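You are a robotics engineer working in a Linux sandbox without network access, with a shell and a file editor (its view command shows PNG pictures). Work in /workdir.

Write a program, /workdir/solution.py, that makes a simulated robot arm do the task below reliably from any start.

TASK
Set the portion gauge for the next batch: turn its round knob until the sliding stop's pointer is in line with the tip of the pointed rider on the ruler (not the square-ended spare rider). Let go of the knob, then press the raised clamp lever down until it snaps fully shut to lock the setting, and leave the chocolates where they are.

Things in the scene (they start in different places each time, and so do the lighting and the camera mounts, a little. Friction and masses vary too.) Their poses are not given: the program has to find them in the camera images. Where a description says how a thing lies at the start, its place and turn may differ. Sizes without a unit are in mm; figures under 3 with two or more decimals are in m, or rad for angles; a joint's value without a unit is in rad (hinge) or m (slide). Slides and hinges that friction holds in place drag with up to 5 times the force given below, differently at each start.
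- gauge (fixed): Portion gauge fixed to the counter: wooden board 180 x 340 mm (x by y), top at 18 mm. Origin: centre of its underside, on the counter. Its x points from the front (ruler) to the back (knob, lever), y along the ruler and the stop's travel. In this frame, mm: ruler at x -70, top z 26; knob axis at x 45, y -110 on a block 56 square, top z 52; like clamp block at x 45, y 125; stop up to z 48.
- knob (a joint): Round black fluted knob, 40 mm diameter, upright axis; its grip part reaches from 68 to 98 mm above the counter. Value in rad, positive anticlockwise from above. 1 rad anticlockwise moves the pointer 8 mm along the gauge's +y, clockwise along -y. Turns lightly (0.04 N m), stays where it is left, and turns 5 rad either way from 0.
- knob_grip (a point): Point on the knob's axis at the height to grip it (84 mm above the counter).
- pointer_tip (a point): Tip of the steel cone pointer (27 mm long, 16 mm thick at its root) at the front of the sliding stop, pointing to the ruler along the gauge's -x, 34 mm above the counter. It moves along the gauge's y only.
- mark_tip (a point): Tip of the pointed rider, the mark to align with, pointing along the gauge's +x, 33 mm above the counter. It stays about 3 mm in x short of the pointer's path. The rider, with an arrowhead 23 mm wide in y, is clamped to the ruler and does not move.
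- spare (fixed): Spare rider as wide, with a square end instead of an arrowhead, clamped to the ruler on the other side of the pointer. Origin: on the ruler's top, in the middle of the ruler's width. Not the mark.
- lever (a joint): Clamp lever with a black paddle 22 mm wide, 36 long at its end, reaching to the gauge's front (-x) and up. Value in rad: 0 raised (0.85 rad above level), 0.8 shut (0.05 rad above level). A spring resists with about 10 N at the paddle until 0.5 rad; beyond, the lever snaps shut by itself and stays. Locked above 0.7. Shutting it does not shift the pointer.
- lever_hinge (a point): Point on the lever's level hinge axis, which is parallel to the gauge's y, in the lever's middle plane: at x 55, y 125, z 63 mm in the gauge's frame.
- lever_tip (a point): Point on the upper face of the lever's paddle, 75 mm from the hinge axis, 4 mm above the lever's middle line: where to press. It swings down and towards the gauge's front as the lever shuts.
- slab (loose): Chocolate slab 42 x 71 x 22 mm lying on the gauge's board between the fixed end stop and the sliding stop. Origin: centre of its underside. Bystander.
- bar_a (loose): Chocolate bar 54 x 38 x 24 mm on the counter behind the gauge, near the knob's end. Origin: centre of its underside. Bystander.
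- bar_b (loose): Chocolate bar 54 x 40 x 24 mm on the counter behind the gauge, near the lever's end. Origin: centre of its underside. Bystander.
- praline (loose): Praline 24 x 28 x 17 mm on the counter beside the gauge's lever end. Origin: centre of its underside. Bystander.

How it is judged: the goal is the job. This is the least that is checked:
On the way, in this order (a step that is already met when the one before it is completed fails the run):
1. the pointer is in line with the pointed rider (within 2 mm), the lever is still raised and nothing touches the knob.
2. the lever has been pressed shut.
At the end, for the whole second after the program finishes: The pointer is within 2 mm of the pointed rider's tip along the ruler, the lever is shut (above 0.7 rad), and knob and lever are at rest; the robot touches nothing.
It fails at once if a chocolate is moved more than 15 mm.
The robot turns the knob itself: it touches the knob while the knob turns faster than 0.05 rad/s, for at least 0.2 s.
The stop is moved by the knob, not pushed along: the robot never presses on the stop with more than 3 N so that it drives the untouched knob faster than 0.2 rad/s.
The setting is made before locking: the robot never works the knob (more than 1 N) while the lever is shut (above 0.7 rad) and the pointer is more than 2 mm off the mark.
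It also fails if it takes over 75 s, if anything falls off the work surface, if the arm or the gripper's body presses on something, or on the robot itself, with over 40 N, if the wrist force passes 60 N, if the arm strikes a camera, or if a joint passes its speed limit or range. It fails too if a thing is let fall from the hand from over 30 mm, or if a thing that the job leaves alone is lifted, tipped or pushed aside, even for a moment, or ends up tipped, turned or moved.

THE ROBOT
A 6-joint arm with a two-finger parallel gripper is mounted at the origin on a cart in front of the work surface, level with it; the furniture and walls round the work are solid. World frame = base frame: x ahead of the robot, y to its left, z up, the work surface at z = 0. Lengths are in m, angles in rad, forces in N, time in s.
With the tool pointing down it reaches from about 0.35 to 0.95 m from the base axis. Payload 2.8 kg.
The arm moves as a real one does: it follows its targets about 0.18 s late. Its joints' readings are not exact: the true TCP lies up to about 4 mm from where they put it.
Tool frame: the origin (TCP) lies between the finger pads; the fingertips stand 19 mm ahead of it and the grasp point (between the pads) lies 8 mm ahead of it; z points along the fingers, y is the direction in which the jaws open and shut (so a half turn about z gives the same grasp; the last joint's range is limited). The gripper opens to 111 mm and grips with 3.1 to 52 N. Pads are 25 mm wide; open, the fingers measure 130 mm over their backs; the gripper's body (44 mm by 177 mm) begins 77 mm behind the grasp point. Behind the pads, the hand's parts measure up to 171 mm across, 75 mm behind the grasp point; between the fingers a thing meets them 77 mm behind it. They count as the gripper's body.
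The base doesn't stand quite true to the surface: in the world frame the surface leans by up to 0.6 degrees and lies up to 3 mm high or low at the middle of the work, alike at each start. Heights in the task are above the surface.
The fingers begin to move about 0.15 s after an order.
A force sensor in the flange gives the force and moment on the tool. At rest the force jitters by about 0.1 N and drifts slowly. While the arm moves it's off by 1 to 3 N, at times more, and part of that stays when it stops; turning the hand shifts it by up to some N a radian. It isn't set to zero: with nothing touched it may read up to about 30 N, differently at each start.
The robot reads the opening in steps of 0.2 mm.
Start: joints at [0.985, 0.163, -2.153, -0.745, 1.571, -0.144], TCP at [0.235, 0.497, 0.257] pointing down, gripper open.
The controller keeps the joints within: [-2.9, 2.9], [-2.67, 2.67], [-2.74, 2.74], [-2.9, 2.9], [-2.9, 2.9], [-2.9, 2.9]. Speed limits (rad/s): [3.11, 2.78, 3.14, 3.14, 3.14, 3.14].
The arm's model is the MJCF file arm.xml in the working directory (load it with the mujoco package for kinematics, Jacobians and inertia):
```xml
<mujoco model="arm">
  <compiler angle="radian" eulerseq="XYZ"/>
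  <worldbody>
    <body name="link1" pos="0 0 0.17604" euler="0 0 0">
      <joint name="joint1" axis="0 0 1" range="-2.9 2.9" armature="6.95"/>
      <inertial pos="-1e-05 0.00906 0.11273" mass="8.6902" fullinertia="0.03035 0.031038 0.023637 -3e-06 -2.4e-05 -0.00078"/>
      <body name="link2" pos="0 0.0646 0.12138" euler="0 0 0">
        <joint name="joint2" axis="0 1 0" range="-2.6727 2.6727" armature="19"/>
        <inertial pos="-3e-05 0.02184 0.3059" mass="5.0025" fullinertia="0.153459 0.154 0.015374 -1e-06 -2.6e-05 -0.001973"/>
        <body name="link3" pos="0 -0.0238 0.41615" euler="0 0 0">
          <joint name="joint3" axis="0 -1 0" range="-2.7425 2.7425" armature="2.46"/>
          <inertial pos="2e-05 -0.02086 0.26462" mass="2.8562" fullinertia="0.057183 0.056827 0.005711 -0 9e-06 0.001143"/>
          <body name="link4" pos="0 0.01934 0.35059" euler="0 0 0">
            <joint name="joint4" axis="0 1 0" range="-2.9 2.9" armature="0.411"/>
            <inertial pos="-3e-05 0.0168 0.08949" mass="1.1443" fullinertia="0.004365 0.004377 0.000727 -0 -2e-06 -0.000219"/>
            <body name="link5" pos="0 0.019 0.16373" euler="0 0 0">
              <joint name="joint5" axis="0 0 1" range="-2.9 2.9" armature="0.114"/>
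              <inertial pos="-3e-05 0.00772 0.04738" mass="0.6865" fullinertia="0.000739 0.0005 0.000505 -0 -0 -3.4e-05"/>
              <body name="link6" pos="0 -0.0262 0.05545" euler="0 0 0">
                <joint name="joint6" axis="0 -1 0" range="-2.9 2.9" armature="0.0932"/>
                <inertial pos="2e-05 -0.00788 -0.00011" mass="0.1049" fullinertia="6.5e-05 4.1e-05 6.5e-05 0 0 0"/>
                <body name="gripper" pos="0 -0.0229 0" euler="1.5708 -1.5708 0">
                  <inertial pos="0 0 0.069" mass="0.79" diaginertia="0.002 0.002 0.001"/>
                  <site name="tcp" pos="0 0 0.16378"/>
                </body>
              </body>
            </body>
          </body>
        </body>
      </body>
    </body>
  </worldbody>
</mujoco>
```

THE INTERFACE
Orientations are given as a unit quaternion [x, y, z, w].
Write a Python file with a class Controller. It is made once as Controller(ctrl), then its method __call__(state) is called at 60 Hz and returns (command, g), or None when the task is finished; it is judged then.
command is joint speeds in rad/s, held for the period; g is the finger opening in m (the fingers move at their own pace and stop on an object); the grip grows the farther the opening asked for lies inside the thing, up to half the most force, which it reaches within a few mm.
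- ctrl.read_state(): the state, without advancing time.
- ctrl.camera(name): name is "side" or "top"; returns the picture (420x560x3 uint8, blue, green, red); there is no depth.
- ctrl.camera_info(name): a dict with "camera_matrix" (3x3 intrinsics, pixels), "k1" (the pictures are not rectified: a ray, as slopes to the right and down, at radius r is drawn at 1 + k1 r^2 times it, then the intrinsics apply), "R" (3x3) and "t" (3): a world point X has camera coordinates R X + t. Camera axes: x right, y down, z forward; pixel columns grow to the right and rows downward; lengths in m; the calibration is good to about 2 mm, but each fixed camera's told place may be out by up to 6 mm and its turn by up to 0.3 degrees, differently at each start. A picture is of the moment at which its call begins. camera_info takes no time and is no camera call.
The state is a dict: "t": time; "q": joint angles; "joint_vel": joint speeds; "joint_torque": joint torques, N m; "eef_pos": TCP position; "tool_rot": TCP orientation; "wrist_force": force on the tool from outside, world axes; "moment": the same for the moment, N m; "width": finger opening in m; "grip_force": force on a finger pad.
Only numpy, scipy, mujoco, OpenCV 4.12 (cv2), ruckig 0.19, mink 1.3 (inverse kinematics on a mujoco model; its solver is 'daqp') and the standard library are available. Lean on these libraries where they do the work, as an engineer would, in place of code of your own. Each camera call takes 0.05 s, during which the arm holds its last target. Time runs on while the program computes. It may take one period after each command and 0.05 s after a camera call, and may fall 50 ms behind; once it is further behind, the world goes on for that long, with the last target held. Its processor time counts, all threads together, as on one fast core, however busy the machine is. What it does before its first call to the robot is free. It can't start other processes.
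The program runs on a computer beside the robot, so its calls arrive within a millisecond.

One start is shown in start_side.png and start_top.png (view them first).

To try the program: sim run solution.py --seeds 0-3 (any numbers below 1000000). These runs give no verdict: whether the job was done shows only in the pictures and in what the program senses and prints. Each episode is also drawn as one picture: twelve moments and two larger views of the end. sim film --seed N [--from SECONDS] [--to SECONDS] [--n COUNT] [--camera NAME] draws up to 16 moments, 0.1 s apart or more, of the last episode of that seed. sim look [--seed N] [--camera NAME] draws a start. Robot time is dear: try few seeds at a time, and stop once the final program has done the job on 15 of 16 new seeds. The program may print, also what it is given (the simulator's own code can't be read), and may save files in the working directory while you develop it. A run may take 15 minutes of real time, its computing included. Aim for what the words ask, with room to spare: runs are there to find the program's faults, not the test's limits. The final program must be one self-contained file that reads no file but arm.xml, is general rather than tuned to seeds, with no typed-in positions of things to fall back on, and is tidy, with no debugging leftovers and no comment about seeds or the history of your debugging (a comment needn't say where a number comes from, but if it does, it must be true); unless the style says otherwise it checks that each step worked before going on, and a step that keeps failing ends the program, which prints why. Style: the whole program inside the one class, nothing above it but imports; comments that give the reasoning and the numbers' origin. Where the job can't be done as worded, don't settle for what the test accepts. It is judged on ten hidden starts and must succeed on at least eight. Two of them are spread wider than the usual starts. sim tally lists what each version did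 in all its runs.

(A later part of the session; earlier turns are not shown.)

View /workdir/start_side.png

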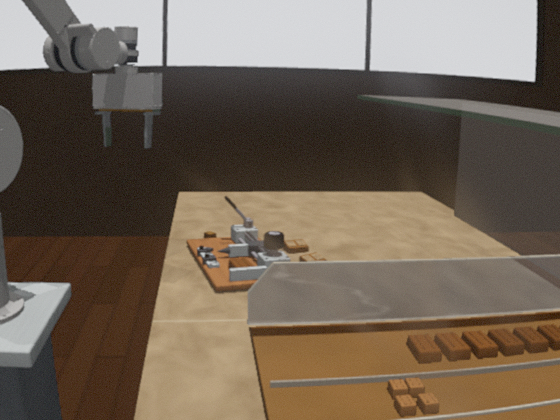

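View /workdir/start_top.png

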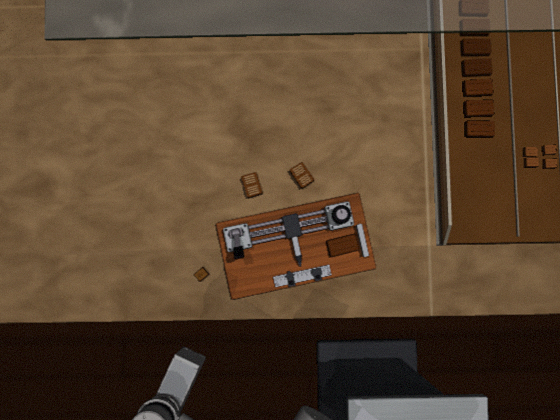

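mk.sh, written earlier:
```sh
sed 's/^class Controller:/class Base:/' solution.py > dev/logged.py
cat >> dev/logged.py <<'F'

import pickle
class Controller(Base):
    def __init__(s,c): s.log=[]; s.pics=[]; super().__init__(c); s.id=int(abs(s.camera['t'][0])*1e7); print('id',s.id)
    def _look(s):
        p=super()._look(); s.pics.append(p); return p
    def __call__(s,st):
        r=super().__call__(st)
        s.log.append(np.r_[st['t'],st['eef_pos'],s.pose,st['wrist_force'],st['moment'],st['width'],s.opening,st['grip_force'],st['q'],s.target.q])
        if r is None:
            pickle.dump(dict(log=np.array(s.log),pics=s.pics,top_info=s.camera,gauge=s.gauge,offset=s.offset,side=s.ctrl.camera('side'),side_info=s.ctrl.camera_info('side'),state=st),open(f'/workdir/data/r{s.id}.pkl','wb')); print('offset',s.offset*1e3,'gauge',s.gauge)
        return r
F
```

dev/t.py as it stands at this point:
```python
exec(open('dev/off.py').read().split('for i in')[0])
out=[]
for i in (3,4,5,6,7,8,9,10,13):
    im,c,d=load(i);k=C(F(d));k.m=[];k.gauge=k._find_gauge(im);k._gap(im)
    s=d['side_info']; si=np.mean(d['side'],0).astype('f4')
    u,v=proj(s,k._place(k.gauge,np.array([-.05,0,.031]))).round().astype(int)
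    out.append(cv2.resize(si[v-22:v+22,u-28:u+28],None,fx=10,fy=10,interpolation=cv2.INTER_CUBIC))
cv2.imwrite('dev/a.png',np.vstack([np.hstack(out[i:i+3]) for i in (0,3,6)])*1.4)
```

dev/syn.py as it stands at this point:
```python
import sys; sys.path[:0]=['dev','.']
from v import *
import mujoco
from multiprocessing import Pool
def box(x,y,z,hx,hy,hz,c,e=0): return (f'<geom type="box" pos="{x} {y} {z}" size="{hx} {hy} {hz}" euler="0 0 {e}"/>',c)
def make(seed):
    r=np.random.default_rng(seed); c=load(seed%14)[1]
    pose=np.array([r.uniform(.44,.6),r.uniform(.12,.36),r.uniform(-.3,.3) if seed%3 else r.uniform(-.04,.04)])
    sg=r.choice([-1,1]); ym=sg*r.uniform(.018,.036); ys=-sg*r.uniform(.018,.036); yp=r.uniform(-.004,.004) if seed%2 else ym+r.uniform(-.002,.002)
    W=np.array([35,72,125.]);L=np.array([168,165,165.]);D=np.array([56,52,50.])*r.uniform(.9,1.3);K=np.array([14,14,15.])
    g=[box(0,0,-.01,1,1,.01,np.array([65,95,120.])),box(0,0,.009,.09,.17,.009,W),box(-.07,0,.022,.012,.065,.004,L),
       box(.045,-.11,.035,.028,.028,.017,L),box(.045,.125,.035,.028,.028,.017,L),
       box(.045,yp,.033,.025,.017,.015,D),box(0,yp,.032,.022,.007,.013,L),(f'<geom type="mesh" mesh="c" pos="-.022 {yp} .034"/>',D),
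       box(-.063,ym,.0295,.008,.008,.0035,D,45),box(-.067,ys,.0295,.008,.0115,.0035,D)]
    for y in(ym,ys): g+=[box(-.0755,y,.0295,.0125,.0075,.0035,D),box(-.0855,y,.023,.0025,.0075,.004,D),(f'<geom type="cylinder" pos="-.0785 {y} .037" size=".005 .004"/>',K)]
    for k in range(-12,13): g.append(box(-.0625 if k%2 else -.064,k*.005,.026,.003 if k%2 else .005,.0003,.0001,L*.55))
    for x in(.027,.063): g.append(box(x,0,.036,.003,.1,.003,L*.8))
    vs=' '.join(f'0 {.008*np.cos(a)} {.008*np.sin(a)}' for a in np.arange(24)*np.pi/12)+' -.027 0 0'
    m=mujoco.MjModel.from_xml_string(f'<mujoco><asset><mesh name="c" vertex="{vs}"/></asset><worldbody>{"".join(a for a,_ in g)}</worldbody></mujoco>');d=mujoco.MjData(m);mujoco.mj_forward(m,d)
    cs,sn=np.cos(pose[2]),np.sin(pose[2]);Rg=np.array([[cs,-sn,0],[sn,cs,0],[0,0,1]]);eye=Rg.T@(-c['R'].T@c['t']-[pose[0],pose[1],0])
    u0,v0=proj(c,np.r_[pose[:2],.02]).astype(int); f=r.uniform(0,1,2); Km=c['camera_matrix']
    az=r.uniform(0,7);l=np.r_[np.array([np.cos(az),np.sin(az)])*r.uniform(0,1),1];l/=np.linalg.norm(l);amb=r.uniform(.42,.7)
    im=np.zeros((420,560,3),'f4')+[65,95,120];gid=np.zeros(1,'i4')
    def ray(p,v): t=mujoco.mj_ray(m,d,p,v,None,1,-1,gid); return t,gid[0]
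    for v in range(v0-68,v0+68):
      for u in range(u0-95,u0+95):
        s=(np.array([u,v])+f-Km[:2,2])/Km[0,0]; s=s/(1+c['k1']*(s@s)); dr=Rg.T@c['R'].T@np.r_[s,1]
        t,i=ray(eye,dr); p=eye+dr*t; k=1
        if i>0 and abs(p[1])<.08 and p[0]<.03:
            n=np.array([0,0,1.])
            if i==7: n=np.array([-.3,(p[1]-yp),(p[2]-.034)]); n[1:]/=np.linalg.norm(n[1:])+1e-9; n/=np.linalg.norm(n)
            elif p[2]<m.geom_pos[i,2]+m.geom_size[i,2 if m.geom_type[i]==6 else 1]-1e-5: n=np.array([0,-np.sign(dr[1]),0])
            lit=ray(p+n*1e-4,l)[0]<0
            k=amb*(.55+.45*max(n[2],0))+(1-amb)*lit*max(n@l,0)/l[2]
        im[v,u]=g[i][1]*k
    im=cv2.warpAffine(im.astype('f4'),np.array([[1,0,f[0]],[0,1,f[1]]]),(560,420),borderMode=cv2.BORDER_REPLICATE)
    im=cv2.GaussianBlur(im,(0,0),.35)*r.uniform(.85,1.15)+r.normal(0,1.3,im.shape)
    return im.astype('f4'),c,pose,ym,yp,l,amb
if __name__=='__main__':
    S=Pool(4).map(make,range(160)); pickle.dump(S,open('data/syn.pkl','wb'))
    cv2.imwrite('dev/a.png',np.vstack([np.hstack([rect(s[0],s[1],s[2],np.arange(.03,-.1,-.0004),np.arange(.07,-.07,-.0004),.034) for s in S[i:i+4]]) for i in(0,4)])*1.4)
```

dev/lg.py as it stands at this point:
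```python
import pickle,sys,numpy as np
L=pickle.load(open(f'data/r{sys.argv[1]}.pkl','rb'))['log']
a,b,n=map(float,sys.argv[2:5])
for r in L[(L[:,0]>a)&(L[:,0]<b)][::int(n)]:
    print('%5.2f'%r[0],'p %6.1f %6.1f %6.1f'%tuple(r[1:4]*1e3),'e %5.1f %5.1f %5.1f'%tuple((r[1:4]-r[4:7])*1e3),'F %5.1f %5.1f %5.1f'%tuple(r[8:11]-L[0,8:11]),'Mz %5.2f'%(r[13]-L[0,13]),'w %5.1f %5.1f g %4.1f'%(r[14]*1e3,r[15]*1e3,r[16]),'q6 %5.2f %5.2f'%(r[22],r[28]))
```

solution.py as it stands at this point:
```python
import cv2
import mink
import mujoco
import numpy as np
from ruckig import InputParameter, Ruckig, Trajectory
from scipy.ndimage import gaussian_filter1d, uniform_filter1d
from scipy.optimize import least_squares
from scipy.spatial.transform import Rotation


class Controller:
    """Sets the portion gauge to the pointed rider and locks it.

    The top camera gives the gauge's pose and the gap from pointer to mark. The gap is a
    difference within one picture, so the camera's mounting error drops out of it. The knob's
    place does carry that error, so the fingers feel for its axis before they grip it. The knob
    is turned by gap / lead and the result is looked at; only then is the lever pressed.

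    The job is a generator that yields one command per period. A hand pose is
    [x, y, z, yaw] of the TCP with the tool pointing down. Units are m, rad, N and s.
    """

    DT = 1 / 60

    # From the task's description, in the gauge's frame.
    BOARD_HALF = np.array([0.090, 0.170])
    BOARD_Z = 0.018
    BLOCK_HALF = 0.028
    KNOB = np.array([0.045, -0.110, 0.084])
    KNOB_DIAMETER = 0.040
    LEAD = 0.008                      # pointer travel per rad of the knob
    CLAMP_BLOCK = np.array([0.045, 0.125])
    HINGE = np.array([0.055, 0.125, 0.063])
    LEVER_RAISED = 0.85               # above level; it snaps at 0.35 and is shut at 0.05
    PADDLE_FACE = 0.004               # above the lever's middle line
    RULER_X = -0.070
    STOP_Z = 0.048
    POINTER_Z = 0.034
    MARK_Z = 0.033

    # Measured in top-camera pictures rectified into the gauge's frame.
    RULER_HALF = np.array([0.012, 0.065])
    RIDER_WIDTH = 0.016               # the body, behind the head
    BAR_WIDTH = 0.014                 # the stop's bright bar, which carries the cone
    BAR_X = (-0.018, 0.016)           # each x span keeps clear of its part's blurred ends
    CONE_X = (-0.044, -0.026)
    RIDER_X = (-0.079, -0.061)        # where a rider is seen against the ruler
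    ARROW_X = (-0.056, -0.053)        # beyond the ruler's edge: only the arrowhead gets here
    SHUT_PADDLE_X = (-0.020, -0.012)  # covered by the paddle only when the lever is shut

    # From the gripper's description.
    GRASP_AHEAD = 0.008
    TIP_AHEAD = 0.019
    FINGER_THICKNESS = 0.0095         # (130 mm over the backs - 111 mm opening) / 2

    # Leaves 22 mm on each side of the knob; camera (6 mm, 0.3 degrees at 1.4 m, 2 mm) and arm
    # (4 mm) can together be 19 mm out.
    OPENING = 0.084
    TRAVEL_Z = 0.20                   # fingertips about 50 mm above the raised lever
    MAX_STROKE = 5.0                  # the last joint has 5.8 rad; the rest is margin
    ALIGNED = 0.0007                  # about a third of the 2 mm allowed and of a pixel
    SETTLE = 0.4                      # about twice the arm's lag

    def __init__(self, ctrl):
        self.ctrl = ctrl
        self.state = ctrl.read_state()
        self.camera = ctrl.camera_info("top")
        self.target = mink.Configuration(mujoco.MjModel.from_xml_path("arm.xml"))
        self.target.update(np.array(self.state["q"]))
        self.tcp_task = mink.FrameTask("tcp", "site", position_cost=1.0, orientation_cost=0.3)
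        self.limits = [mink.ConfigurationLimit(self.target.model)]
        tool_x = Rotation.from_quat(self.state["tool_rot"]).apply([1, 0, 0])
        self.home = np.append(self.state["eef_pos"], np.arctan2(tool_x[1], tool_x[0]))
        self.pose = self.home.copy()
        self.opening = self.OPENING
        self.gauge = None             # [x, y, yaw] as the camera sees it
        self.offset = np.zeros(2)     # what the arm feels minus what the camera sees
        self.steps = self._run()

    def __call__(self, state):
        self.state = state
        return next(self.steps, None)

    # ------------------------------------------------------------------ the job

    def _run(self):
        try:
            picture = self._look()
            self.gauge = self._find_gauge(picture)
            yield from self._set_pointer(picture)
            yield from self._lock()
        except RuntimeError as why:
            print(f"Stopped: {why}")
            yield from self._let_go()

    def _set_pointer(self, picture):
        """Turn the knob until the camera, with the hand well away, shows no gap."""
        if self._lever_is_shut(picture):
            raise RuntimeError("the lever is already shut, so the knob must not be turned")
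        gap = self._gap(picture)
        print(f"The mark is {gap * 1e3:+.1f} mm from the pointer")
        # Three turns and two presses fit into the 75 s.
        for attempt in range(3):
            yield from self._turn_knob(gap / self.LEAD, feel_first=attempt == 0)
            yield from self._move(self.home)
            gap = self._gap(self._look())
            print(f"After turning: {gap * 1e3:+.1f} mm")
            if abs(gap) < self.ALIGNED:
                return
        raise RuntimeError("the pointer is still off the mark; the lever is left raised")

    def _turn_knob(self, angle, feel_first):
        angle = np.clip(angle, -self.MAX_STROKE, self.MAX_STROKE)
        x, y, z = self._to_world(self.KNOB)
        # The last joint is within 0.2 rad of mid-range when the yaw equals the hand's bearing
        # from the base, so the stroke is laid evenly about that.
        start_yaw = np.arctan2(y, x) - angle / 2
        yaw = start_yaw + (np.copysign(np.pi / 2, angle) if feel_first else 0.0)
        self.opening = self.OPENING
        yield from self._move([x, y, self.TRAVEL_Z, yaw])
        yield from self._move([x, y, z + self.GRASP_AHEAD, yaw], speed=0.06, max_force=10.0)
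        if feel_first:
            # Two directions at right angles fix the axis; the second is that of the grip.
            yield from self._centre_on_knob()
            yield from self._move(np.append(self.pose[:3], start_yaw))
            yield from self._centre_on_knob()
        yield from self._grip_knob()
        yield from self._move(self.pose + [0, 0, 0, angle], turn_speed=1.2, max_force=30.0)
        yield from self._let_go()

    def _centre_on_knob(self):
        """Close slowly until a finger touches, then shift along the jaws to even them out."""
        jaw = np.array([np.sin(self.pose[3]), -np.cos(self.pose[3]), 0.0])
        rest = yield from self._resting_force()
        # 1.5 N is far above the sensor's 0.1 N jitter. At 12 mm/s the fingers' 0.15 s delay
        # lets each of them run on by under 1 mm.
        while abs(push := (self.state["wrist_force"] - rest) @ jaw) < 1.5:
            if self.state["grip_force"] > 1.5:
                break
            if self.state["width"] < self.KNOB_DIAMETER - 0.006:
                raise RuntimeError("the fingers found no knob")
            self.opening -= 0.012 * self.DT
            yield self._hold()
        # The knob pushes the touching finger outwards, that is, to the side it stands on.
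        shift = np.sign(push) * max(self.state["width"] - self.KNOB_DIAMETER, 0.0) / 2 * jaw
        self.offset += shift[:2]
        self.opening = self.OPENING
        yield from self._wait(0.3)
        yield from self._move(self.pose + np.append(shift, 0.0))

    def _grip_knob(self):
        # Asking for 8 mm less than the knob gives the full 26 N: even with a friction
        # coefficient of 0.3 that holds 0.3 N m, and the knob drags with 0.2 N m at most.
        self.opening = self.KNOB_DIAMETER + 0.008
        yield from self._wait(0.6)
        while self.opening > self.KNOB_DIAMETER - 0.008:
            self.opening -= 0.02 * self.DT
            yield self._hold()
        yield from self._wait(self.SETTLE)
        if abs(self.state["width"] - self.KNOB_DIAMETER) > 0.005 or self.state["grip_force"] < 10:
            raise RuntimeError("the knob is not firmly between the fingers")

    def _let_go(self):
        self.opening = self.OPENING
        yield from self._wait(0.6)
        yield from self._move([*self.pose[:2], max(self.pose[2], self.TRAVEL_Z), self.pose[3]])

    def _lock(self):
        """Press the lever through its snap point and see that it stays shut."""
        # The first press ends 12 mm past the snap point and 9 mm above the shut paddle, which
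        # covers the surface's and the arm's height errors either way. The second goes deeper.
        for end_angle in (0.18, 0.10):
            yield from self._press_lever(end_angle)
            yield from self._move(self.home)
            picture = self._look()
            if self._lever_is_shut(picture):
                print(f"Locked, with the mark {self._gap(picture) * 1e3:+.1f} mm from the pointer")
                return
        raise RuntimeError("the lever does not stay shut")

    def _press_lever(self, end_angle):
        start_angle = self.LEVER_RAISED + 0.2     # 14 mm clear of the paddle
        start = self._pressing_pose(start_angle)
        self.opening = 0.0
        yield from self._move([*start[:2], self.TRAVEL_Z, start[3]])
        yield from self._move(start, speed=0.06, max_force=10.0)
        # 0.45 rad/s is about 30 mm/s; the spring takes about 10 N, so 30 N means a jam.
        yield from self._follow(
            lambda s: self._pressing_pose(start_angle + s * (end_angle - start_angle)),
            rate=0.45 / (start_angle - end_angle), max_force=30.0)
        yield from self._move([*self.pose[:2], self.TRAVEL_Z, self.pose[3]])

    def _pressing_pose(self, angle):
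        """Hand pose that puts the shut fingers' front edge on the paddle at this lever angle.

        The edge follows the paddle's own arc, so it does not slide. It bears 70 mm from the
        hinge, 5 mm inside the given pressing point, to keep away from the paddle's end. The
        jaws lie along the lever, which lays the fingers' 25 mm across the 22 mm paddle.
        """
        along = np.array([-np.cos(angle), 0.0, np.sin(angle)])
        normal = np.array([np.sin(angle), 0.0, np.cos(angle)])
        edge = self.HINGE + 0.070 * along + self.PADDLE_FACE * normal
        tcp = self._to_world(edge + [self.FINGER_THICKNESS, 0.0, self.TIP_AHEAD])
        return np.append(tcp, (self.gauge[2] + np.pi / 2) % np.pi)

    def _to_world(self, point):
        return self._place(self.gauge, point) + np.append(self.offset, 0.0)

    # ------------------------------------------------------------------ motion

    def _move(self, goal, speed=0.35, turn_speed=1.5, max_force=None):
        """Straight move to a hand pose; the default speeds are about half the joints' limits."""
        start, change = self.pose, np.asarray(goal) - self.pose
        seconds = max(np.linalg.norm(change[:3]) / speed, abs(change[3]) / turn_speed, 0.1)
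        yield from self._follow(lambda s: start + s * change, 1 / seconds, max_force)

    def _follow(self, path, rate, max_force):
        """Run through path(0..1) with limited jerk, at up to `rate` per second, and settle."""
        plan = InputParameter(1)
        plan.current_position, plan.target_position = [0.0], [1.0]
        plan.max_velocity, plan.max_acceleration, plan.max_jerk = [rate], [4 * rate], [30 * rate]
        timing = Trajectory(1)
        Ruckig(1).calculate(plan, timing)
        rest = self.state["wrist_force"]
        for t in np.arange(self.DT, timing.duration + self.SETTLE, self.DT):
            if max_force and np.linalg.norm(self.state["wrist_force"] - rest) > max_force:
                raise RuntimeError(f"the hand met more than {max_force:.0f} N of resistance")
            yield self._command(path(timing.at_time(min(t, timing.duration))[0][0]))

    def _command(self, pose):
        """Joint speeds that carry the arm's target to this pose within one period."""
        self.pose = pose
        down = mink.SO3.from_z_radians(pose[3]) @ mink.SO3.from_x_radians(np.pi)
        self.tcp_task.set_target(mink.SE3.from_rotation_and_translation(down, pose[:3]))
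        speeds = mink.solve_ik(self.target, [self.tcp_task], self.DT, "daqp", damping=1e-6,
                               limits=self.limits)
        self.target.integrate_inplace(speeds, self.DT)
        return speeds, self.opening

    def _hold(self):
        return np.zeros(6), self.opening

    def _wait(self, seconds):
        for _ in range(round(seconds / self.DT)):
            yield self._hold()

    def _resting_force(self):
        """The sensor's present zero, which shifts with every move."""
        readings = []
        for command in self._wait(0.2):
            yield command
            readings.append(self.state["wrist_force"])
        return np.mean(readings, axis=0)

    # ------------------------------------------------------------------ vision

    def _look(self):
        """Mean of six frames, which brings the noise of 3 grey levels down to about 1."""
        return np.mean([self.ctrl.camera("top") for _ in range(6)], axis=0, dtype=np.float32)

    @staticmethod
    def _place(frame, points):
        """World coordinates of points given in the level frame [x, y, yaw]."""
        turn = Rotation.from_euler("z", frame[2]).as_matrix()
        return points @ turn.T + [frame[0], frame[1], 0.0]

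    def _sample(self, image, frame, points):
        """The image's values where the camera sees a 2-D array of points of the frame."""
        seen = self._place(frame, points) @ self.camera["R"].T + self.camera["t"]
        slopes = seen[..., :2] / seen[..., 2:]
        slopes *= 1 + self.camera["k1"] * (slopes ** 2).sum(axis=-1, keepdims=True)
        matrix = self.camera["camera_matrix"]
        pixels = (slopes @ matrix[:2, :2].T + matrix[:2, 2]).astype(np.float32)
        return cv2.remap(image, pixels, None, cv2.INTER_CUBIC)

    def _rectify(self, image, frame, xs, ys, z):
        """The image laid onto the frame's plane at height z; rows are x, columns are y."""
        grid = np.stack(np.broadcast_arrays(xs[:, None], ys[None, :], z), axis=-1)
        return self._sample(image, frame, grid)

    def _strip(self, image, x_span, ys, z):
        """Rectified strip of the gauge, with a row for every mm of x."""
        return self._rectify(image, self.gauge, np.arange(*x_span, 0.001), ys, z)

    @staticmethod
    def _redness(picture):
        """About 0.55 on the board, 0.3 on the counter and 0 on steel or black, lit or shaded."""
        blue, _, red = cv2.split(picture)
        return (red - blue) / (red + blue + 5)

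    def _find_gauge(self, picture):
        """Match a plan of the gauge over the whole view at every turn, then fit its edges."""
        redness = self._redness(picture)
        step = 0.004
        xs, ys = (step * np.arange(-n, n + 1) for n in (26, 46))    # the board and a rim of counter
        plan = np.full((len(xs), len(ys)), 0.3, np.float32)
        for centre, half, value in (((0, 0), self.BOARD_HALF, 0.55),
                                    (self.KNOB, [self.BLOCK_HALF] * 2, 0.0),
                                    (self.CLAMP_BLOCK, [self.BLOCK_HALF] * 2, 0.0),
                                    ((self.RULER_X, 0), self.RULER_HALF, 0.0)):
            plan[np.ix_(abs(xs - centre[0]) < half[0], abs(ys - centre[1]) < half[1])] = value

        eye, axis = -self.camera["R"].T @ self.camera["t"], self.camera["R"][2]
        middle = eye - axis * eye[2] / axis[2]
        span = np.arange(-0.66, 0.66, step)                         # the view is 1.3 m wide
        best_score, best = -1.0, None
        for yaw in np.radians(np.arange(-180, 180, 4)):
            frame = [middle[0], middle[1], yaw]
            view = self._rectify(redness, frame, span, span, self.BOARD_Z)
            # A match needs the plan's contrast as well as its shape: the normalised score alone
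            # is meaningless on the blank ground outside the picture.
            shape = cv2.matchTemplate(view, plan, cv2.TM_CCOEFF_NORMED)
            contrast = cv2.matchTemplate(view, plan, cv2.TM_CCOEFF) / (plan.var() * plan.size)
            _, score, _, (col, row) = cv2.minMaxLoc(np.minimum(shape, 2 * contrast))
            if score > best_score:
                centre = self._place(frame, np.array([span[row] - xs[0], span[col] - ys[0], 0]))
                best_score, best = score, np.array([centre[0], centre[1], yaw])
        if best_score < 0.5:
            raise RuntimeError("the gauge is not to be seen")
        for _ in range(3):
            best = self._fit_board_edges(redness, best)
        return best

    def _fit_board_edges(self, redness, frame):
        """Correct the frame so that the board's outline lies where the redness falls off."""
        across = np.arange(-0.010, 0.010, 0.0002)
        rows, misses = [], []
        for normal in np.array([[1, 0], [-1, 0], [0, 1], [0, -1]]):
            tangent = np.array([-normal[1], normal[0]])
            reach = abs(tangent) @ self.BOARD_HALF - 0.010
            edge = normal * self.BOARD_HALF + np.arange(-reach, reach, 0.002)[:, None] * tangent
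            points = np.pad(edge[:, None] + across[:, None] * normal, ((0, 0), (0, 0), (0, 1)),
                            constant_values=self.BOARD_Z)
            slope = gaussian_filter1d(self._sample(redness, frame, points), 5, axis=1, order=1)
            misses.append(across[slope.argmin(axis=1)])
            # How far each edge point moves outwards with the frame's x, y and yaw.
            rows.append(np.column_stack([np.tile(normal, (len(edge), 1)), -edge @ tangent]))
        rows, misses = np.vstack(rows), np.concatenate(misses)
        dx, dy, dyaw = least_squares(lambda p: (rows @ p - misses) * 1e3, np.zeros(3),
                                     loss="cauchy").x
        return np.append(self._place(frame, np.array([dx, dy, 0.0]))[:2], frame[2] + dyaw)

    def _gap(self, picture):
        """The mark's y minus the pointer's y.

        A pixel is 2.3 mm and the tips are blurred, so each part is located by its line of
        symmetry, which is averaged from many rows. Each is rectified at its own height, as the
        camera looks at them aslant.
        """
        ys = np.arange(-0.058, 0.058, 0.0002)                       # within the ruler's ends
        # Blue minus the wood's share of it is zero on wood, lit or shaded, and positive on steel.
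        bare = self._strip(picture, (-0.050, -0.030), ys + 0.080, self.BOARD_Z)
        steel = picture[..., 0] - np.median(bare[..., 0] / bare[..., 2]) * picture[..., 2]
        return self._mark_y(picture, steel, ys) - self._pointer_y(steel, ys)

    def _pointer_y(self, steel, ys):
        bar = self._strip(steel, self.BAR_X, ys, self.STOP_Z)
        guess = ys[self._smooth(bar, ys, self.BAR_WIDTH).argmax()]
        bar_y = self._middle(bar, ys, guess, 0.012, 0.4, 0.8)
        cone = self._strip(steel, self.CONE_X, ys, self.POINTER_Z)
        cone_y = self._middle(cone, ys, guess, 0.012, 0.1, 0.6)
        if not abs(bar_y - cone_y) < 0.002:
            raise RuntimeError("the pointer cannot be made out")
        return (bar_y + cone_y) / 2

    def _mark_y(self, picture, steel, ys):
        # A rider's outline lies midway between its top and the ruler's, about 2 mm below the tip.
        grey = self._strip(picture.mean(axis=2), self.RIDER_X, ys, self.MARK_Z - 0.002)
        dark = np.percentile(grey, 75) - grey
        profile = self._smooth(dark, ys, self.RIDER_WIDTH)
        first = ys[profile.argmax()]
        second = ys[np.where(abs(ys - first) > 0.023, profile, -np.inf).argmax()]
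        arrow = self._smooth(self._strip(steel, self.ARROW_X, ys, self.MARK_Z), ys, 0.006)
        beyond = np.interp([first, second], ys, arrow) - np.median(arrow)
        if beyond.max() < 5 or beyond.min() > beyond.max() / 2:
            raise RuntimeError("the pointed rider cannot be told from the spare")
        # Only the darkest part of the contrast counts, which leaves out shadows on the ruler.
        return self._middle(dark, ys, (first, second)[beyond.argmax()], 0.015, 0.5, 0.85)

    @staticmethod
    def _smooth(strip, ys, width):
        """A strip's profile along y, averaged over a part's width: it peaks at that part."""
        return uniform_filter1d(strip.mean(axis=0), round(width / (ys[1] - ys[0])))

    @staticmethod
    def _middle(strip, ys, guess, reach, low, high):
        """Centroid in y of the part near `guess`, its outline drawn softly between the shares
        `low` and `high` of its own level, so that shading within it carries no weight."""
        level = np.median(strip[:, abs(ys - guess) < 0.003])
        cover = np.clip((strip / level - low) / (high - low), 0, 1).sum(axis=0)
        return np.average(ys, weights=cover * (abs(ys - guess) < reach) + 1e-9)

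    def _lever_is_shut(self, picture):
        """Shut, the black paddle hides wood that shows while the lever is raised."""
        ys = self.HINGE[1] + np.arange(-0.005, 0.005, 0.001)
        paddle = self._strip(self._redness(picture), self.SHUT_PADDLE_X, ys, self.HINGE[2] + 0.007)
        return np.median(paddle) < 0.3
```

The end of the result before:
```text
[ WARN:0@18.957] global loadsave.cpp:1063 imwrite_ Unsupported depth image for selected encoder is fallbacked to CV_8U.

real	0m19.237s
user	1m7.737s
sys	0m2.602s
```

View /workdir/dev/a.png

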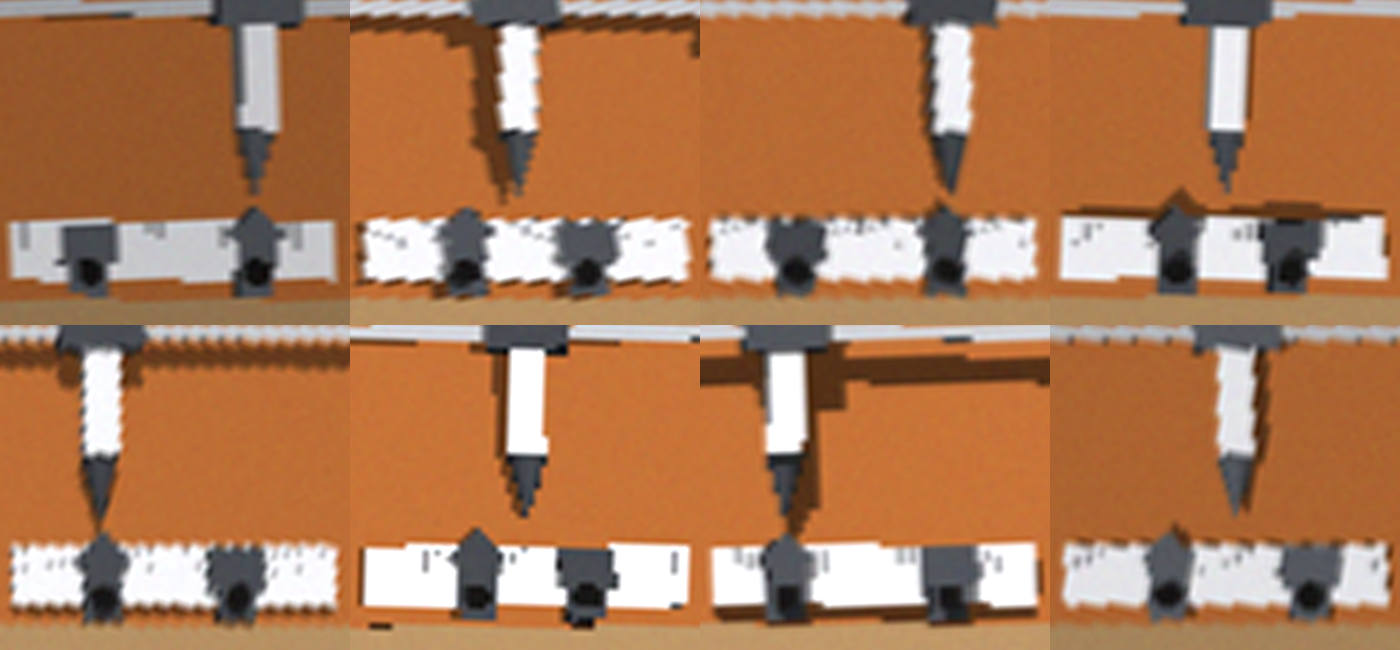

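```bash
cd /workdir; cat > dev/est.py <<'E'
exec(open('dev/off.py').read().split('for i in')[0])
from scipy.optimize import least_squares
from scipy.special import expit
from multiprocessing import Pool
S=pickle.load(open('data/syn.pkl','rb'))
ys=np.arange(-.058,.058,.0002); mid=Controller._middle
def fit(k,im,y0,hw=7.5,full=False,soft=.6):
    X=np.arange(-80,-59.9,1.)[:,None]; Y=np.arange(-19,19.1,1.)[None]
    red=k._rectify(im[...,2].copy(),k.gauge,X[:,0]/1e3,y0+Y[0]/1e3,.0295)
    white=np.percentile(red,85); red=red/white; top=np.median(red[(X>-71)&(X<-61)&(abs(Y)<4)])
    def depth(x,y): return np.maximum((11.3-abs(x+63)-abs(y))*.707,np.minimum(hw-abs(y),-63-x))
    def res(p):
        y,x,sx,sy,sh,w,g=p
        cov=expit((depth(X-x,Y-y)+g)/soft)
        sd=expit((np.max([depth(X-x-t*sx,Y-y-t*sy) for t in(0,.5,1)],0)+g)/soft)
        r=(cov*top+(1-cov)*w*(1-sh*sd)-np.maximum(red,top))
        return np.r_[r.ravel(),.05*sx,.05*sy,(g-.2)*1.5,x*.3,(sh-.5)*1]
    r=min((least_squares(res,[0,0,0,s,.5,1,.2],diff_step=None,max_nfev=30) for s in(-3,3)),key=lambda r:r.cost)
    return (y0+r.x[0]/1e3) if not full else (r.x,r.cost)
def run(a):
    im,c,pose,ym,yp=a[:5]; k=C(F(dict(state=st,top_info=c)));k.m=[];k.gauge=pose
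    if ym is None: k.gauge=k._find_gauge(im)
    try:k._gap(im)
    except RuntimeError as e: print(e,ym,yp); return [np.nan]*12
    if ym is None: ym=k.m[0];yp=k.m[2];print(np.round(fit(k,im,ym,full=True)[0],2))
    bare = k._strip(im, (-0.050, -0.030), ys + 0.080, .018); steel = im[..., 0] - np.median(bare[..., 0] / bare[..., 2]) * im[..., 2]
    g=k.m[0];o=[]
    for ch,lo,hi in((im.mean(2),.5,.85),(im[...,2].copy(),.75,.95),(im[...,2].copy(),.85,1.)):
        s=k._strip(ch,k.RIDER_X,ys,.0295); o.append(mid(np.percentile(s,75)-s,ys,g,.015,lo,hi))
    o.append(mid(k._strip(steel,(-.0555,-.052),ys,.031),ys,g,.008,.3,.9))
    o.append(fit(k,im,g)); o.append((o[-1]+o[2])/2); o.append((o[-3]+2*o[2])/3)
    g=k.m[1];p=[mid(k._strip(steel,k.BAR_X,ys,.044),ys,g,.012,.4,.8),mid(k._strip(steel,k.BAR_X,ys,.045),ys,g,.012,.6,.9),k.m[2],mid(k._strip(steel,k.CONE_X,ys,.034),ys,g,.012,.1,.4)]; p.append((p[1]+p[3])/2)
    return np.r_[np.array(o)-ym,np.array(p)-yp]*1e3
st=load(0)[2]['state']
np.set_printoptions(precision=2,suppress=True,linewidth=160)
E=np.array(Pool(4).map(run,S)); print('cur hi vhi tip fit avg avg2 | bar barhi cone conelo avg');print(np.nanmean(E,0),np.nanstd(E,0),np.nanmax(abs(E),0),sep='\n')
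R=np.array([run((*load(i)[:2],None,None,None)) for i in range(14)]);print(R)
E
OMP_NUM_THREADS=1 python dev/est.py
```

```text
cur hi vhi tip fit avg avg2 | bar barhi cone conelo avg
[-0.01 -0.    0.01 -0.07 -0.01  0.   -0.02  0.11  0.12 -0.01 -0.01  0.05]
[0.8  0.59 0.59 0.35 0.43 0.47 0.4  0.31 0.3  0.24 0.22 0.19]
[2.98 1.7  1.7  1.07 1.88 1.34 1.1  1.05 1.06 0.61 0.56 0.72]
[-0.48  0.46 -2.09  1.34  0.42  0.96  0.16]
[-0.16 -0.31  2.6  -1.01  0.37  0.96  0.13]
[ 0.62  0.25  0.75 -2.23  0.54  0.94  0.31]
[-0.2  -0.   -1.03 -0.    0.32  0.94  0.12]
[-0.39  0.46  1.19  1.22  0.3   0.96  0.17]
[-0.07  0.66  2.1  -0.93  0.17  0.96  0.04]
[ 0.09  0.16 -2.8   0.    0.35  0.96  0.13]
[ 0.03  0.11 -2.11 -0.94  0.22  0.95  0.16]
[-0.13  0.16  2.84  0.56  0.31  0.95  0.15]
[-0.12 -0.43 -2.79 -0.67  0.38  0.95  0.23]
[ 0.23  0.51 -2.47 -1.45  0.33  0.96  0.18]
[ 0.91  0.39 -4.98 -3.59  0.45  0.97  0.27]
[-0.53  0.43 -4.25  0.83  0.41  0.95  0.05]
[ 0.22 -0.27 -4.61 -0.49  0.49  0.96 -0.  ]
[[-0.15 -0.21 -0.29 -0.35 -0.48 -0.39 -0.31  0.37  0.49  0.    0.02  0.25]
 [-0.21 -0.22 -0.16 -0.63 -0.16 -0.16 -0.32  0.2   0.21  0.    0.    0.11]
 [-0.12 -0.06 -0.07  0.86  0.62  0.27  0.24 -0.03  0.07  0.   -0.06  0.01]
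 [-0.21 -0.35 -0.4  -0.6  -0.2  -0.3  -0.46  0.35  0.48  0.    0.    0.24]
 [-0.18 -0.23 -0.22 -0.7  -0.39 -0.3  -0.38  0.09  0.17  0.   -0.01  0.08]
 [-0.04 -0.02 -0.02 -0.41 -0.07 -0.05 -0.15  0.14  0.15  0.    0.02  0.09]
 [ 0.01  0.02  0.03  0.19  0.09  0.06  0.08  0.04  0.06  0.   -0.01  0.02]
 [-0.13  0.    0.05 -0.13  0.03  0.04 -0.01  0.06  0.12  0.    0.02  0.07]
 [-0.04 -0.05 -0.06 -0.13 -0.13 -0.09 -0.08  0.14  0.19  0.    0.    0.1 ]
 [-0.15 -0.18 -0.2  -0.78 -0.12 -0.16 -0.39  0.11  0.2   0.   -0.    0.1 ]
 [-0.09 -0.05 -0.02 -0.49  0.23  0.1  -0.18 -0.08 -0.09  0.    0.05 -0.02]
 [-0.    0.67  0.86  1.5   0.91  0.89  1.08  0.03  0.09  0.   -0.04  0.03]
 [-0.17 -0.34 -0.52 -0.9  -0.53 -0.52 -0.65  0.38  0.45  0.    0.01  0.23]
 [-0.01 -0.03 -0.02  0.38  0.22  0.1   0.11  0.04  0.07  0.   -0.01  0.03]]
```

```bash
cd /workdir; python - <<'E'
s=open('solution.py').read()
def R(a,b):
    global s
    assert s.count(a)==1,a
    s=s.replace(a,b)
R("    STOP_Z = 0.048\n","    RULER_Z = 0.026\n")
R("""    RIDER_WIDTH = 0.016 ""","""    DRIVE_HALF = np.array([0.022, 0.090])   # the rails and the screw between the two blocks
    RIDER_WIDTH = 0.016 """)
R("""    BAR_X = (""","""    BAR_Z = 0.043                     # rectified at this height, the bar lines up with the cone
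    BAR_X = (""")
R("ARROW_X = (-0.056, -0.053)        #","ARROW_X = (-0.0555, -0.052)       #")
R("self.BAR_X, ys, self.STOP_Z)","self.BAR_X, ys, self.BAR_Z)")
R("""        for centre, half, value in (((0, 0), self.BOARD_HALF, 0.55),
""","""        for centre, half, value in (((0, 0), self.BOARD_HALF, 0.55),
                                    ((self.KNOB[0], 0), self.DRIVE_HALF, 0.1),
""")
R("best_score < 0.5:","best_score < 0.55:")
a=s.index("        # A rider's outline lies"); b=s.index("    @staticmethod\n    def _smooth")
s=s[:a]+'''        # Seen aslant, a rider's outline is centred midway between its top and the ruler's.
        red = self._strip(picture, self.RIDER_X, ys, (self.MARK_Z + self.RULER_Z) / 2)[..., 2]
        dark = np.percentile(red, 75) - red
        profile = self._smooth(dark, ys, self.RIDER_WIDTH)
        first = ys[profile.argmax()]
        second = ys[np.where(abs(ys - first) > 0.023, profile, -np.inf).argmax()]

        arrow = self._strip(steel, self.ARROW_X, ys, self.MARK_Z)
        profile = self._smooth(arrow, ys, 0.006)
        overhang = np.interp([first, second], ys, profile) - np.median(profile)
        # The arrowhead gives about 30 grey levels here, the spare under 6.
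        if overhang.max() < 10 or overhang.min() > overhang.max() / 2:
            raise RuntimeError("the pointed rider cannot be told from the spare")
        guess = (first, second)[overhang.argmax()]

        # The rider's shadow on the ruler has up to 0.75 of the rider's own contrast, so only
        # what is darker counts. The tip lies over wood, where shadows cancel, but it is only a
        # few pixels large. Their mean is steadier than either.
        body_y = self._middle(dark, ys, guess, 0.015, 0.8, 1.0)
        tip_y = self._middle(arrow, ys, body_y, 0.008, 0.3, 0.9)
        return (body_y + tip_y) / 2

'''+s[b:]
R("""        # 1.5 N is far above the sensor's 0.1 N jitter. At 12 mm/s the fingers' 0.15 s delay
        # lets each of them run on by under 1 mm.
        while abs(push := (self.state["wrist_force"] - rest) @ jaw) < 1.5:
            if self.state["grip_force"] > 1.5:
                break
""","""        # The pads report the touch and the wrist tells on which side. The wrist alone counts
        # only from 4 N, well above its drift. At 12 mm/s the fingers' 0.15 s delay lets each of
        # them run on by under 1 mm.
        while True:
            push = (self.state["wrist_force"] - rest) @ jaw
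            if self.state["grip_force"] > 1.0 or abs(push) > 4.0:
                break
""")
s=s.replace("max_force=10.0","max_force=15.0")
R("""            yield from self._let_go()

    def _set""","""            # Fingers that are shut hold nothing, and opening them could push the lever.
            yield from self._let_go() if self.opening > 0 else self._rise()

    def _set""")
R("""        yield from self._move([*self.pose[:2], max(self.pose[2], self.TRAVEL_Z), self.pose[3]])
""","""        yield from self._rise()
""")
R("""        yield from self._move([*self.pose[:2], self.TRAVEL_Z, self.pose[3]])
""","""        yield from self._rise()
""")
R("""    def _follow(self""","""    def _rise(self):
        yield from self._move([*self.pose[:2], max(self.pose[2], self.TRAVEL_Z), self.pose[3]])

    def _follow(self""")
R('''"""Straight move to a hand pose; the default speeds are about half the joints' limits."""''','''"""Straight move to a hand pose; the default speeds use about half the joints' limits."""''')
R('''        """Run through path(0..1) with limited jerk, at up to `rate` per second, and settle."""''','''        """Run through path(0..1) with limited jerk, at up to `rate` per second, and settle.

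        Force limits start at 15 N, as the sensor's zero wanders by several N during a move.
        """''')
open('solution.py','w').write(s)
E
cat > dev/est2.py <<'E'
exec(open('dev/off.py').read().split('for i in')[0])
from multiprocessing import Pool
S=pickle.load(open('data/syn.pkl','rb')); st=load(0)[2]['state']
def run(a):
    im,c,pose,ym,yp=a[:5]; k=C(F(dict(state=st,top_info=c)));k.m=[]
    try: k.gauge=k._find_gauge(im); return np.r_[k._gap(im)-(ym-yp),k.gauge-pose]*1e3
    except RuntimeError as e: print(e); return [np.nan]*4
np.set_printoptions(precision=2,suppress=True)
E=np.array(Pool(4).map(run,S));print(np.nanmean(E,0),np.nanstd(E,0),np.nanmax(abs(E),0),sep='\n')
mm=cv2.minMaxLoc; sc=[]
def spy(a): r=mm(a); sc.append(r[1]); return r
cv2.minMaxLoc=spy
for i in range(14):
    im,c,d=load(i); k=C(F(d));k.m=[]; sc.clear(); k.gauge=k._find_gauge(im); g=k._gap(im); b=np.argmax(sc); o=max(np.roll(sc,-b)[6:-5])
    print(i,'score %.2f other %.2f gap %.2f'%(max(sc),o,g*1e3),np.array([k.m[1]-k.m[0],k.m[2]-k.m[3]])*1e3, np.median(k._strip(k._redness(im),k.SHUT_PADDLE_X,.125+np.arange(-.005,.005,.001),.07)))
E
OMP_NUM_THREADS=1 python dev/est2.py
```

```text
[ 0.01 -0.06  0.06  0.13]
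[0.45 0.25 0.26 0.96]
[1.24 0.91 0.99 6.6 ]
0 score 0.73 other 0.48 gap -15.91 [0.11 0.28] 0.5288069
1 score 0.74 other 0.47 gap -35.75 [-0.18  0.09] 0.57230866
2 score 0.79 other 0.48 gap -26.97 [ 1.09 -0.09] 0.55419075
3 score 0.74 other 0.47 gap -33.33 [0.07 0.23] 0.51318073
4 score 0.77 other 0.46 gap -28.62 [-0.25 -0.01] 0.53144765
5 score 0.73 other 0.45 gap 20.24 [-0.31  0.09] 0.57655877
6 score 0.79 other 0.45 gap 23.79 [0.15 0.03] 0.4778912
7 score 0.79 other 0.45 gap -26.39 [ 0.   -0.01] 0.54648876
8 score 0.76 other 0.47 gap 27.70 [-0.01  0.09] 0.5714487
9 score 0.75 other 0.45 gap 29.69 [-0.38 -0.02] 0.5591285
10 score 0.73 other 0.47 gap -21.90 [-0.35 -0.12] 0.50736034
11 score 0.74 other 0.48 gap 34.51 [0.75 0.  ] 0.54207087
12 score 0.73 other 0.45 gap -18.60 [-0.19  0.28] 0.5314835
13 score 0.78 other 0.46 gap -18.67 [0.4  0.05] 0.5063929
```

```bash
cd /workdir; sed -i 's/ALIGNED = 0.0007                  # about a third of the 2 mm allowed and of a pixel/ALIGNED = 0.0006                  # a quarter of a pixel; the rest of the 2 mm is for its errors/' solution.py; sh dev/mk.sh; sim run dev/logged.py --seeds 9; sim run dev/logged.py --seeds 11-12
cat > dev/end.py <<'E'
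import glob,os
exec(open('dev/off.py').read().split('for i in')[0])
out=[]
for f in sorted(glob.glob('data/r*.pkl'),key=os.path.getmtime)[-int(sys.argv[1]):]:
    d=pickle.load(open(f,'rb'));k=C(F(d));k.gauge=d['gauge'];im=d['pics'][-1];L=d['log']
    print(f,'paddle',[round(float(np.median(k._strip(k._redness(p),k.SHUT_PADDLE_X,.125+np.arange(-.005,.005,.001),.07))),2) for p in d['pics']],'max q6 %.2f'%abs(L[:,22]).max())
    k.m=[];k._gap(im);y=k.m[0]
    a=rect(im,k.camera,k.gauge,np.arange(400)*-.00025+.005,y-np.arange(-120,120)*.00025,.033)
    u,v=proj(d['side_info'],k._place(k.gauge,np.array([.02,.125,.075]))).round().astype(int)
    out.append(np.vstack([a,cv2.resize(d['side'][v-30:v+30,u-40:u+40],None,fx=3,fy=3,interpolation=cv2.INTER_CUBIC)]))
cv2.imwrite('dev/a.png',(np.hstack(out)*1.4).clip(0,255).astype('u1'))
E
python dev/end.py 4
```

View /workdir/dev/a.png

```text
seed 9: ran (37.43 s, 0.85 s of it while the program computed)
  peaks (forces smoothed over 0.04 s; joint_speed as a share of its limit): {'wrist_N': 19.4, 'joint_speed': 0.48}
  printed:
    id 3316640
    The mark is +29.7 mm from the pointer
    After turning: +0.1 mm
    Locked, with the mark +0.2 mm from the pointer
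    offset [-5.05431358 -3.95920531] gauge [0.48541975 0.15304347 0.13587574]
seed 9 drawn, picture: /workdir/pics/film_16_9.png
1 run
seed 11: ran (36.88 s, 0.92 s of it while the program computed)
  peaks (forces smoothed over 0.04 s; joint_speed as a share of its limit): {'wrist_N': 16.22, 'joint_speed': 0.57}
  printed:
    id 3167896
    The mark is +34.5 mm from the pointer
    After turning: -0.1 mm
    Locked, with the mark -0.1 mm from the pointer
    offset [9.13252308 0.02967568] gauge [ 0.47503685  0.27971624 -0.23435903]
seed 12: ran (37.33 s, 1.01 s of it while the program computed)
  peaks (forces smoothed over 0.04 s; joint_speed as a share of its limit): {'wrist_N': 20.87, 'joint_speed': 0.48}
  printed:
    id 3009485
    The mark is -18.6 mm from the pointer
    After turning: -0.2 mm
    Locked, with the mark -0.1 mm from the pointer
    offset [ 2.28152788 -5.32416684] gauge [ 0.56758566  0.16435244 -0.16436543]
seed 11 drawn, picture: /workdir/pics/film_18_11.png
seed 12 drawn, picture: /workdir/pics/film_18_12.png
2 run
data/r3256412.pkl paddle [0.57, 0.57, -0.03] max q6 2.39
data/r3316640.pkl paddle [0.56, 0.57, -0.02] max q6 2.01
data/r3009485.pkl paddle [0.53, 0.54, -0.02] max q6 1.30
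data/r3167896.pkl paddle [0.54, 0.55, -0.05] max q6 2.31
```

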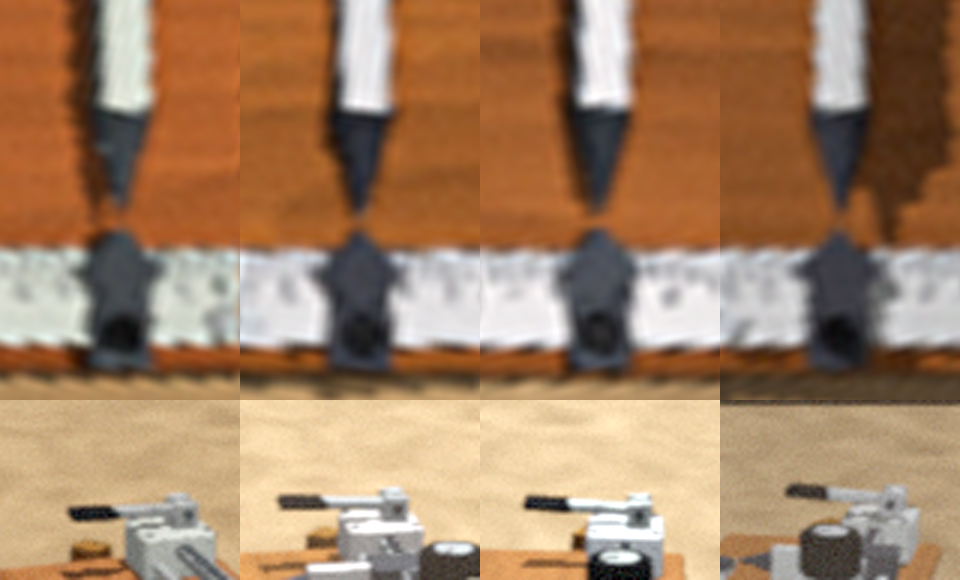

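```bash
cd /workdir; python - <<'E'
import pickle,numpy as np
for i in (3316640,3009485,3167896):
    L=pickle.load(open(f'data/r{i}.pkl','rb'))['log']; F=np.linalg.norm(L[:,8:11]-L[0,8:11],axis=1); j=F.argmax(); print(i,L[j,0],F[j],L[j,14:17])
    m=(L[:,15]==0)&(L[:,16]>.3)&(L[:,3]<.15); print('  lever contact z',L[m,3][[0,-1]],'lowest',L[L[:,15]==0,3].min(),'maxF',F[m].max())
E
python dev/lg.py 3009485 14 21 10
sed 's/^import pickle/import pickle\nBase.LEAD=0.0095/; s/for end_angle in (0.18, 0.10)/for end_angle in (0.75, 0.10)/' dev/logged.py > dev/fault.py; sim run dev/fault.py --seeds 2
```

```text
3316640 15.8 25.639103898573275 [0.046866   0.084      7.75685817]
  lever contact z [0.13696977 0.11244506] lowest 0.09888253012927001 maxF 8.632954919825577
3009485 16.175 24.105320255355903 [ 0.04599     0.084      10.44192374]
  lever contact z [0.13722004 0.11079248] lowest 0.09902310001728004 maxF 10.854439759789651
3167896 15.1917 19.170200444405932 [0.055845   0.084      9.10234183]
  lever contact z [0.13744951 0.11217389] lowest 0.09901797290523318 maxF 10.319438871492608
14.01 p  593.1   44.3   92.6 e   0.5  -0.1   0.6 F  -1.1   0.6  -0.3 Mz -0.01 w  71.8  69.4 g  0.0 q6 -1.30 -1.30
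14.18 p  593.1   44.3   92.6 e   0.5  -0.1   0.6 F  -1.6   0.4  -0.2 Mz -0.00 w  69.9  67.4 g  0.0 q6 -1.30 -1.30
14.34 p  593.1   44.3   92.6 e   0.5  -0.1   0.6 F  -1.2   1.1   0.1 Mz -0.00 w  67.9  65.4 g  0.0 q6 -1.30 -1.30
14.51 p  593.1   44.3   92.6 e   0.5  -0.1   0.6 F  -1.2   0.9  -0.1 Mz -0.00 w  65.9  63.4 g  0.0 q6 -1.30 -1.30
14.68 p  593.1   44.3   92.6 e   0.5  -0.1   0.6 F  -1.0   0.6  -0.2 Mz -0.00 w  63.9  61.4 g  0.0 q6 -1.30 -1.30
14.84 p  593.1   44.3   92.6 e   0.5  -0.1   0.6 F  -1.2   0.9  -0.1 Mz -0.01 w  62.0  59.4 g  0.0 q6 -1.30 -1.30
15.01 p  593.1   44.3   92.6 e   0.5  -0.1   0.6 F  -1.2   0.6  -0.0 Mz -0.01 w  59.8  57.4 g  0.0 q6 -1.30 -1.30
15.18 p  593.1   44.3   92.6 e   0.5  -0.1   0.6 F  -1.4   0.8  -0.0 Mz  0.01 w  57.8  55.4 g  0.0 q6 -1.30 -1.30
15.34 p  593.1   44.3   92.6 e   0.5  -0.1   0.6 F  -1.1   0.8  -0.4 Mz -0.00 w  55.8  53.4 g  0.0 q6 -1.30 -1.30
15.51 p  593.1   44.3   92.6 e   0.5  -0.1   0.6 F  -1.4   0.8  -0.4 Mz  0.00 w  53.9  51.4 g  0.0 q6 -1.30 -1.30
15.68 p  593.1   44.3   92.6 e   0.5  -0.1   0.6 F  -1.4   0.8   0.1 Mz -0.00 w  51.9  49.4 g  0.0 q6 -1.30 -1.30
15.84 p  593.1   44.3   92.6 e   0.5  -0.1   0.6 F  -1.4   0.6  -0.0 Mz  0.01 w  49.9  47.4 g  0.0 q6 -1.30 -1.30
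16.01 p  593.1   44.3   92.6 e   0.5  -0.1   0.6 F  -0.5   0.7  -0.2 Mz  0.00 w  48.0  45.4 g  0.4 q6 -1.30 -1.30
16.18 p  593.5   44.2   92.9 e   0.9  -0.2   0.9 F  18.9  -5.2 -14.0 Mz  0.05 w  46.0  84.0 g 10.4 q6 -1.30 -1.30
16.34 p  593.4   44.3   92.8 e   0.8  -0.1   0.8 F  -0.5   0.5   0.6 Mz  0.00 w  61.3  84.0 g  0.0 q6 -1.30 -1.30
16.51 p  593.4   44.3   92.8 e  -0.5   0.3   0.8 F  -0.6   0.3   0.7 Mz  0.01 w  80.8  84.0 g  0.0 q6 -1.30 -1.30
16.68 p  593.4   44.3   92.8 e  -2.7   1.1   0.8 F  -0.5   0.2   0.7 Mz  0.00 w  83.9  84.0 g  0.0 q6 -1.30 -1.30
16.84 p  594.9   43.7   93.8 e  -1.3   0.5   1.8 F  -0.9  -0.2   0.5 Mz  0.02 w  84.1  84.0 g  0.0 q6 -1.30 -1.30
17.01 p  596.8   43.0   94.5 e   0.5  -0.2   2.5 F  -0.8  -0.2  -0.3 Mz  0.02 w  84.1  84.0 g  0.0 q6 -1.30 -1.30
17.18 p  597.2   42.9   94.7 e   1.0  -0.2   2.7 F  -0.8  -0.4  -0.4 Mz  0.02 w  84.1  84.0 g  0.0 q6 -1.30 -1.30
17.34 p  597.0   43.0   93.5 e   0.7  -0.2   1.5 F  -1.5   0.2  -0.4 Mz  0.02 w  84.1  48.0 g  0.0 q6 -1.30 -1.30
17.51 p  596.8   43.0   92.6 e   0.5  -0.2   0.6 F  -1.0   0.0   0.0 Mz  0.02 w  68.8  48.0 g  0.0 q6 -1.30 -1.30
17.68 p  596.8   43.0   92.6 e   0.6  -0.2   0.6 F  -0.8  -0.0   0.0 Mz  0.02 w  50.4  48.0 g  0.0 q6 -1.30 -1.30
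17.84 p  596.8   43.0   92.6 e   0.6  -0.2   0.6 F  -1.3   0.1   0.1 Mz  0.02 w  48.0  46.7 g  0.0 q6 -1.30 -1.30
18.01 p  596.8   43.0   92.6 e   0.6  -0.2   0.6 F  -1.0   0.1   0.0 Mz  0.01 w  47.3  43.3 g  0.0 q6 -1.30 -1.30
18.18 p  596.8   43.0   92.6 e   0.6  -0.2   0.6 F  -1.1  -0.0   0.1 Mz  0.01 w  44.0  40.0 g  0.0 q6 -1.30 -1.30
18.34 p  596.8   43.0   92.6 e   0.6  -0.2   0.6 F  -0.9   0.1  -0.0 Mz  0.02 w  40.7  36.7 g  0.0 q6 -1.30 -1.30
18.51 p  596.8   43.0   92.6 e   0.6  -0.2   0.6 F  -0.5  -0.2  -1.3 Mz -0.02 w  39.6  33.3 g 26.0 q6 -1.30 -1.30
18.68 p  596.8   43.0   92.6 e   0.6  -0.2   0.6 F  -0.5  -0.6  -0.8 Mz -0.01 w  39.6  31.7 g 26.0 q6 -1.30 -1.30
18.84 p  596.8   43.0   92.6 e   0.6  -0.2   0.6 F  -0.6  -0.2  -0.9 Mz -0.03 w  39.6  31.7 g 26.0 q6 -1.30 -1.30
19.01 p  596.8   43.0   92.6 e   0.6  -0.2   0.6 F  -0.1  -0.2  -0.9 Mz -0.02 w  39.6  31.7 g 26.0 q6 -1.30 -1.30
19.18 p  596.8   43.0   92.6 e   0.6  -0.2   0.6 F  -0.6  -0.2  -0.8 Mz -0.02 w  39.6  31.7 g 26.0 q6 -1.30 -1.27
19.34 p  596.8   43.0   92.6 e   0.6  -0.2   0.6 F   1.3   0.8  -0.5 Mz  0.05 w  39.6  31.7 g 26.0 q6 -1.27 -1.11
19.51 p  596.9   43.0   92.6 e   0.6  -0.2   0.6 F   1.0  -0.1  -1.6 Mz  0.10 w  39.6  31.7 g 26.0 q6 -1.13 -0.91
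19.68 p  596.9   42.9   92.6 e   0.6  -0.2   0.6 F   2.5  -0.2  -2.3 Mz  0.11 w  39.6  31.7 g 26.0 q6 -0.94 -0.71
19.84 p  596.9   42.9   92.7 e   0.6  -0.2   0.7 F   4.1  -1.5  -3.8 Mz  0.20 w  39.6  31.7 g 26.0 q6 -0.75 -0.51
20.01 p  596.9   42.9   92.7 e   0.6  -0.3   0.7 F   4.4  -1.7  -4.4 Mz  0.27 w  39.6  31.7 g 26.0 q6 -0.55 -0.31
20.18 p  596.9   42.8   92.7 e   0.6  -0.3   0.7 F   4.5  -3.3  -3.4 Mz  0.33 w  39.6  31.7 g 26.0 q6 -0.35 -0.11
20.34 p  596.9   42.8   92.7 e   0.6  -0.4   0.7 F   3.8  -4.1  -2.7 Mz  0.40 w  39.6  31.7 g 26.0 q6 -0.15  0.09
20.51 p  596.9   42.8   92.7 e   0.6  -0.4   0.7 F   3.8  -4.1  -2.0 Mz  0.48 w  39.6  31.7 g 26.0 q6  0.05  0.29
20.68 p  596.8   42.7   92.6 e   0.6  -0.4   0.6 F   1.4  -5.6  -1.3 Mz  0.57 w  39.6  31.7 g 26.0 q6  0.25  0.49
20.84 p  596.8   42.7   92.6 e   0.6  -0.4   0.6 F  -1.0  -6.3   0.5 Mz  0.65 w  39.6  31.7 g 26.0 q6  0.45  0.69
seed 2: ran (68.68 s, 0.92 s of it while the program computed)
  peaks (forces smoothed over 0.04 s; joint_speed as a share of its limit): {'wrist_N': 34.34, 'joint_speed': 0.48}
  printed:
    id 3374736
    The mark is -27.0 mm from the pointer
    After turning: -4.2 mm
    After turning: -0.6 mm
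    After turning: -0.1 mm
    Locked, with the mark -0.1 mm from the pointer
    offset [-3.52977429 -2.41743867] gauge [ 0.48861404  0.22234629 -0.20447919]
seed 2 drawn, picture: /workdir/pics/film_19_2.png
1 run
```

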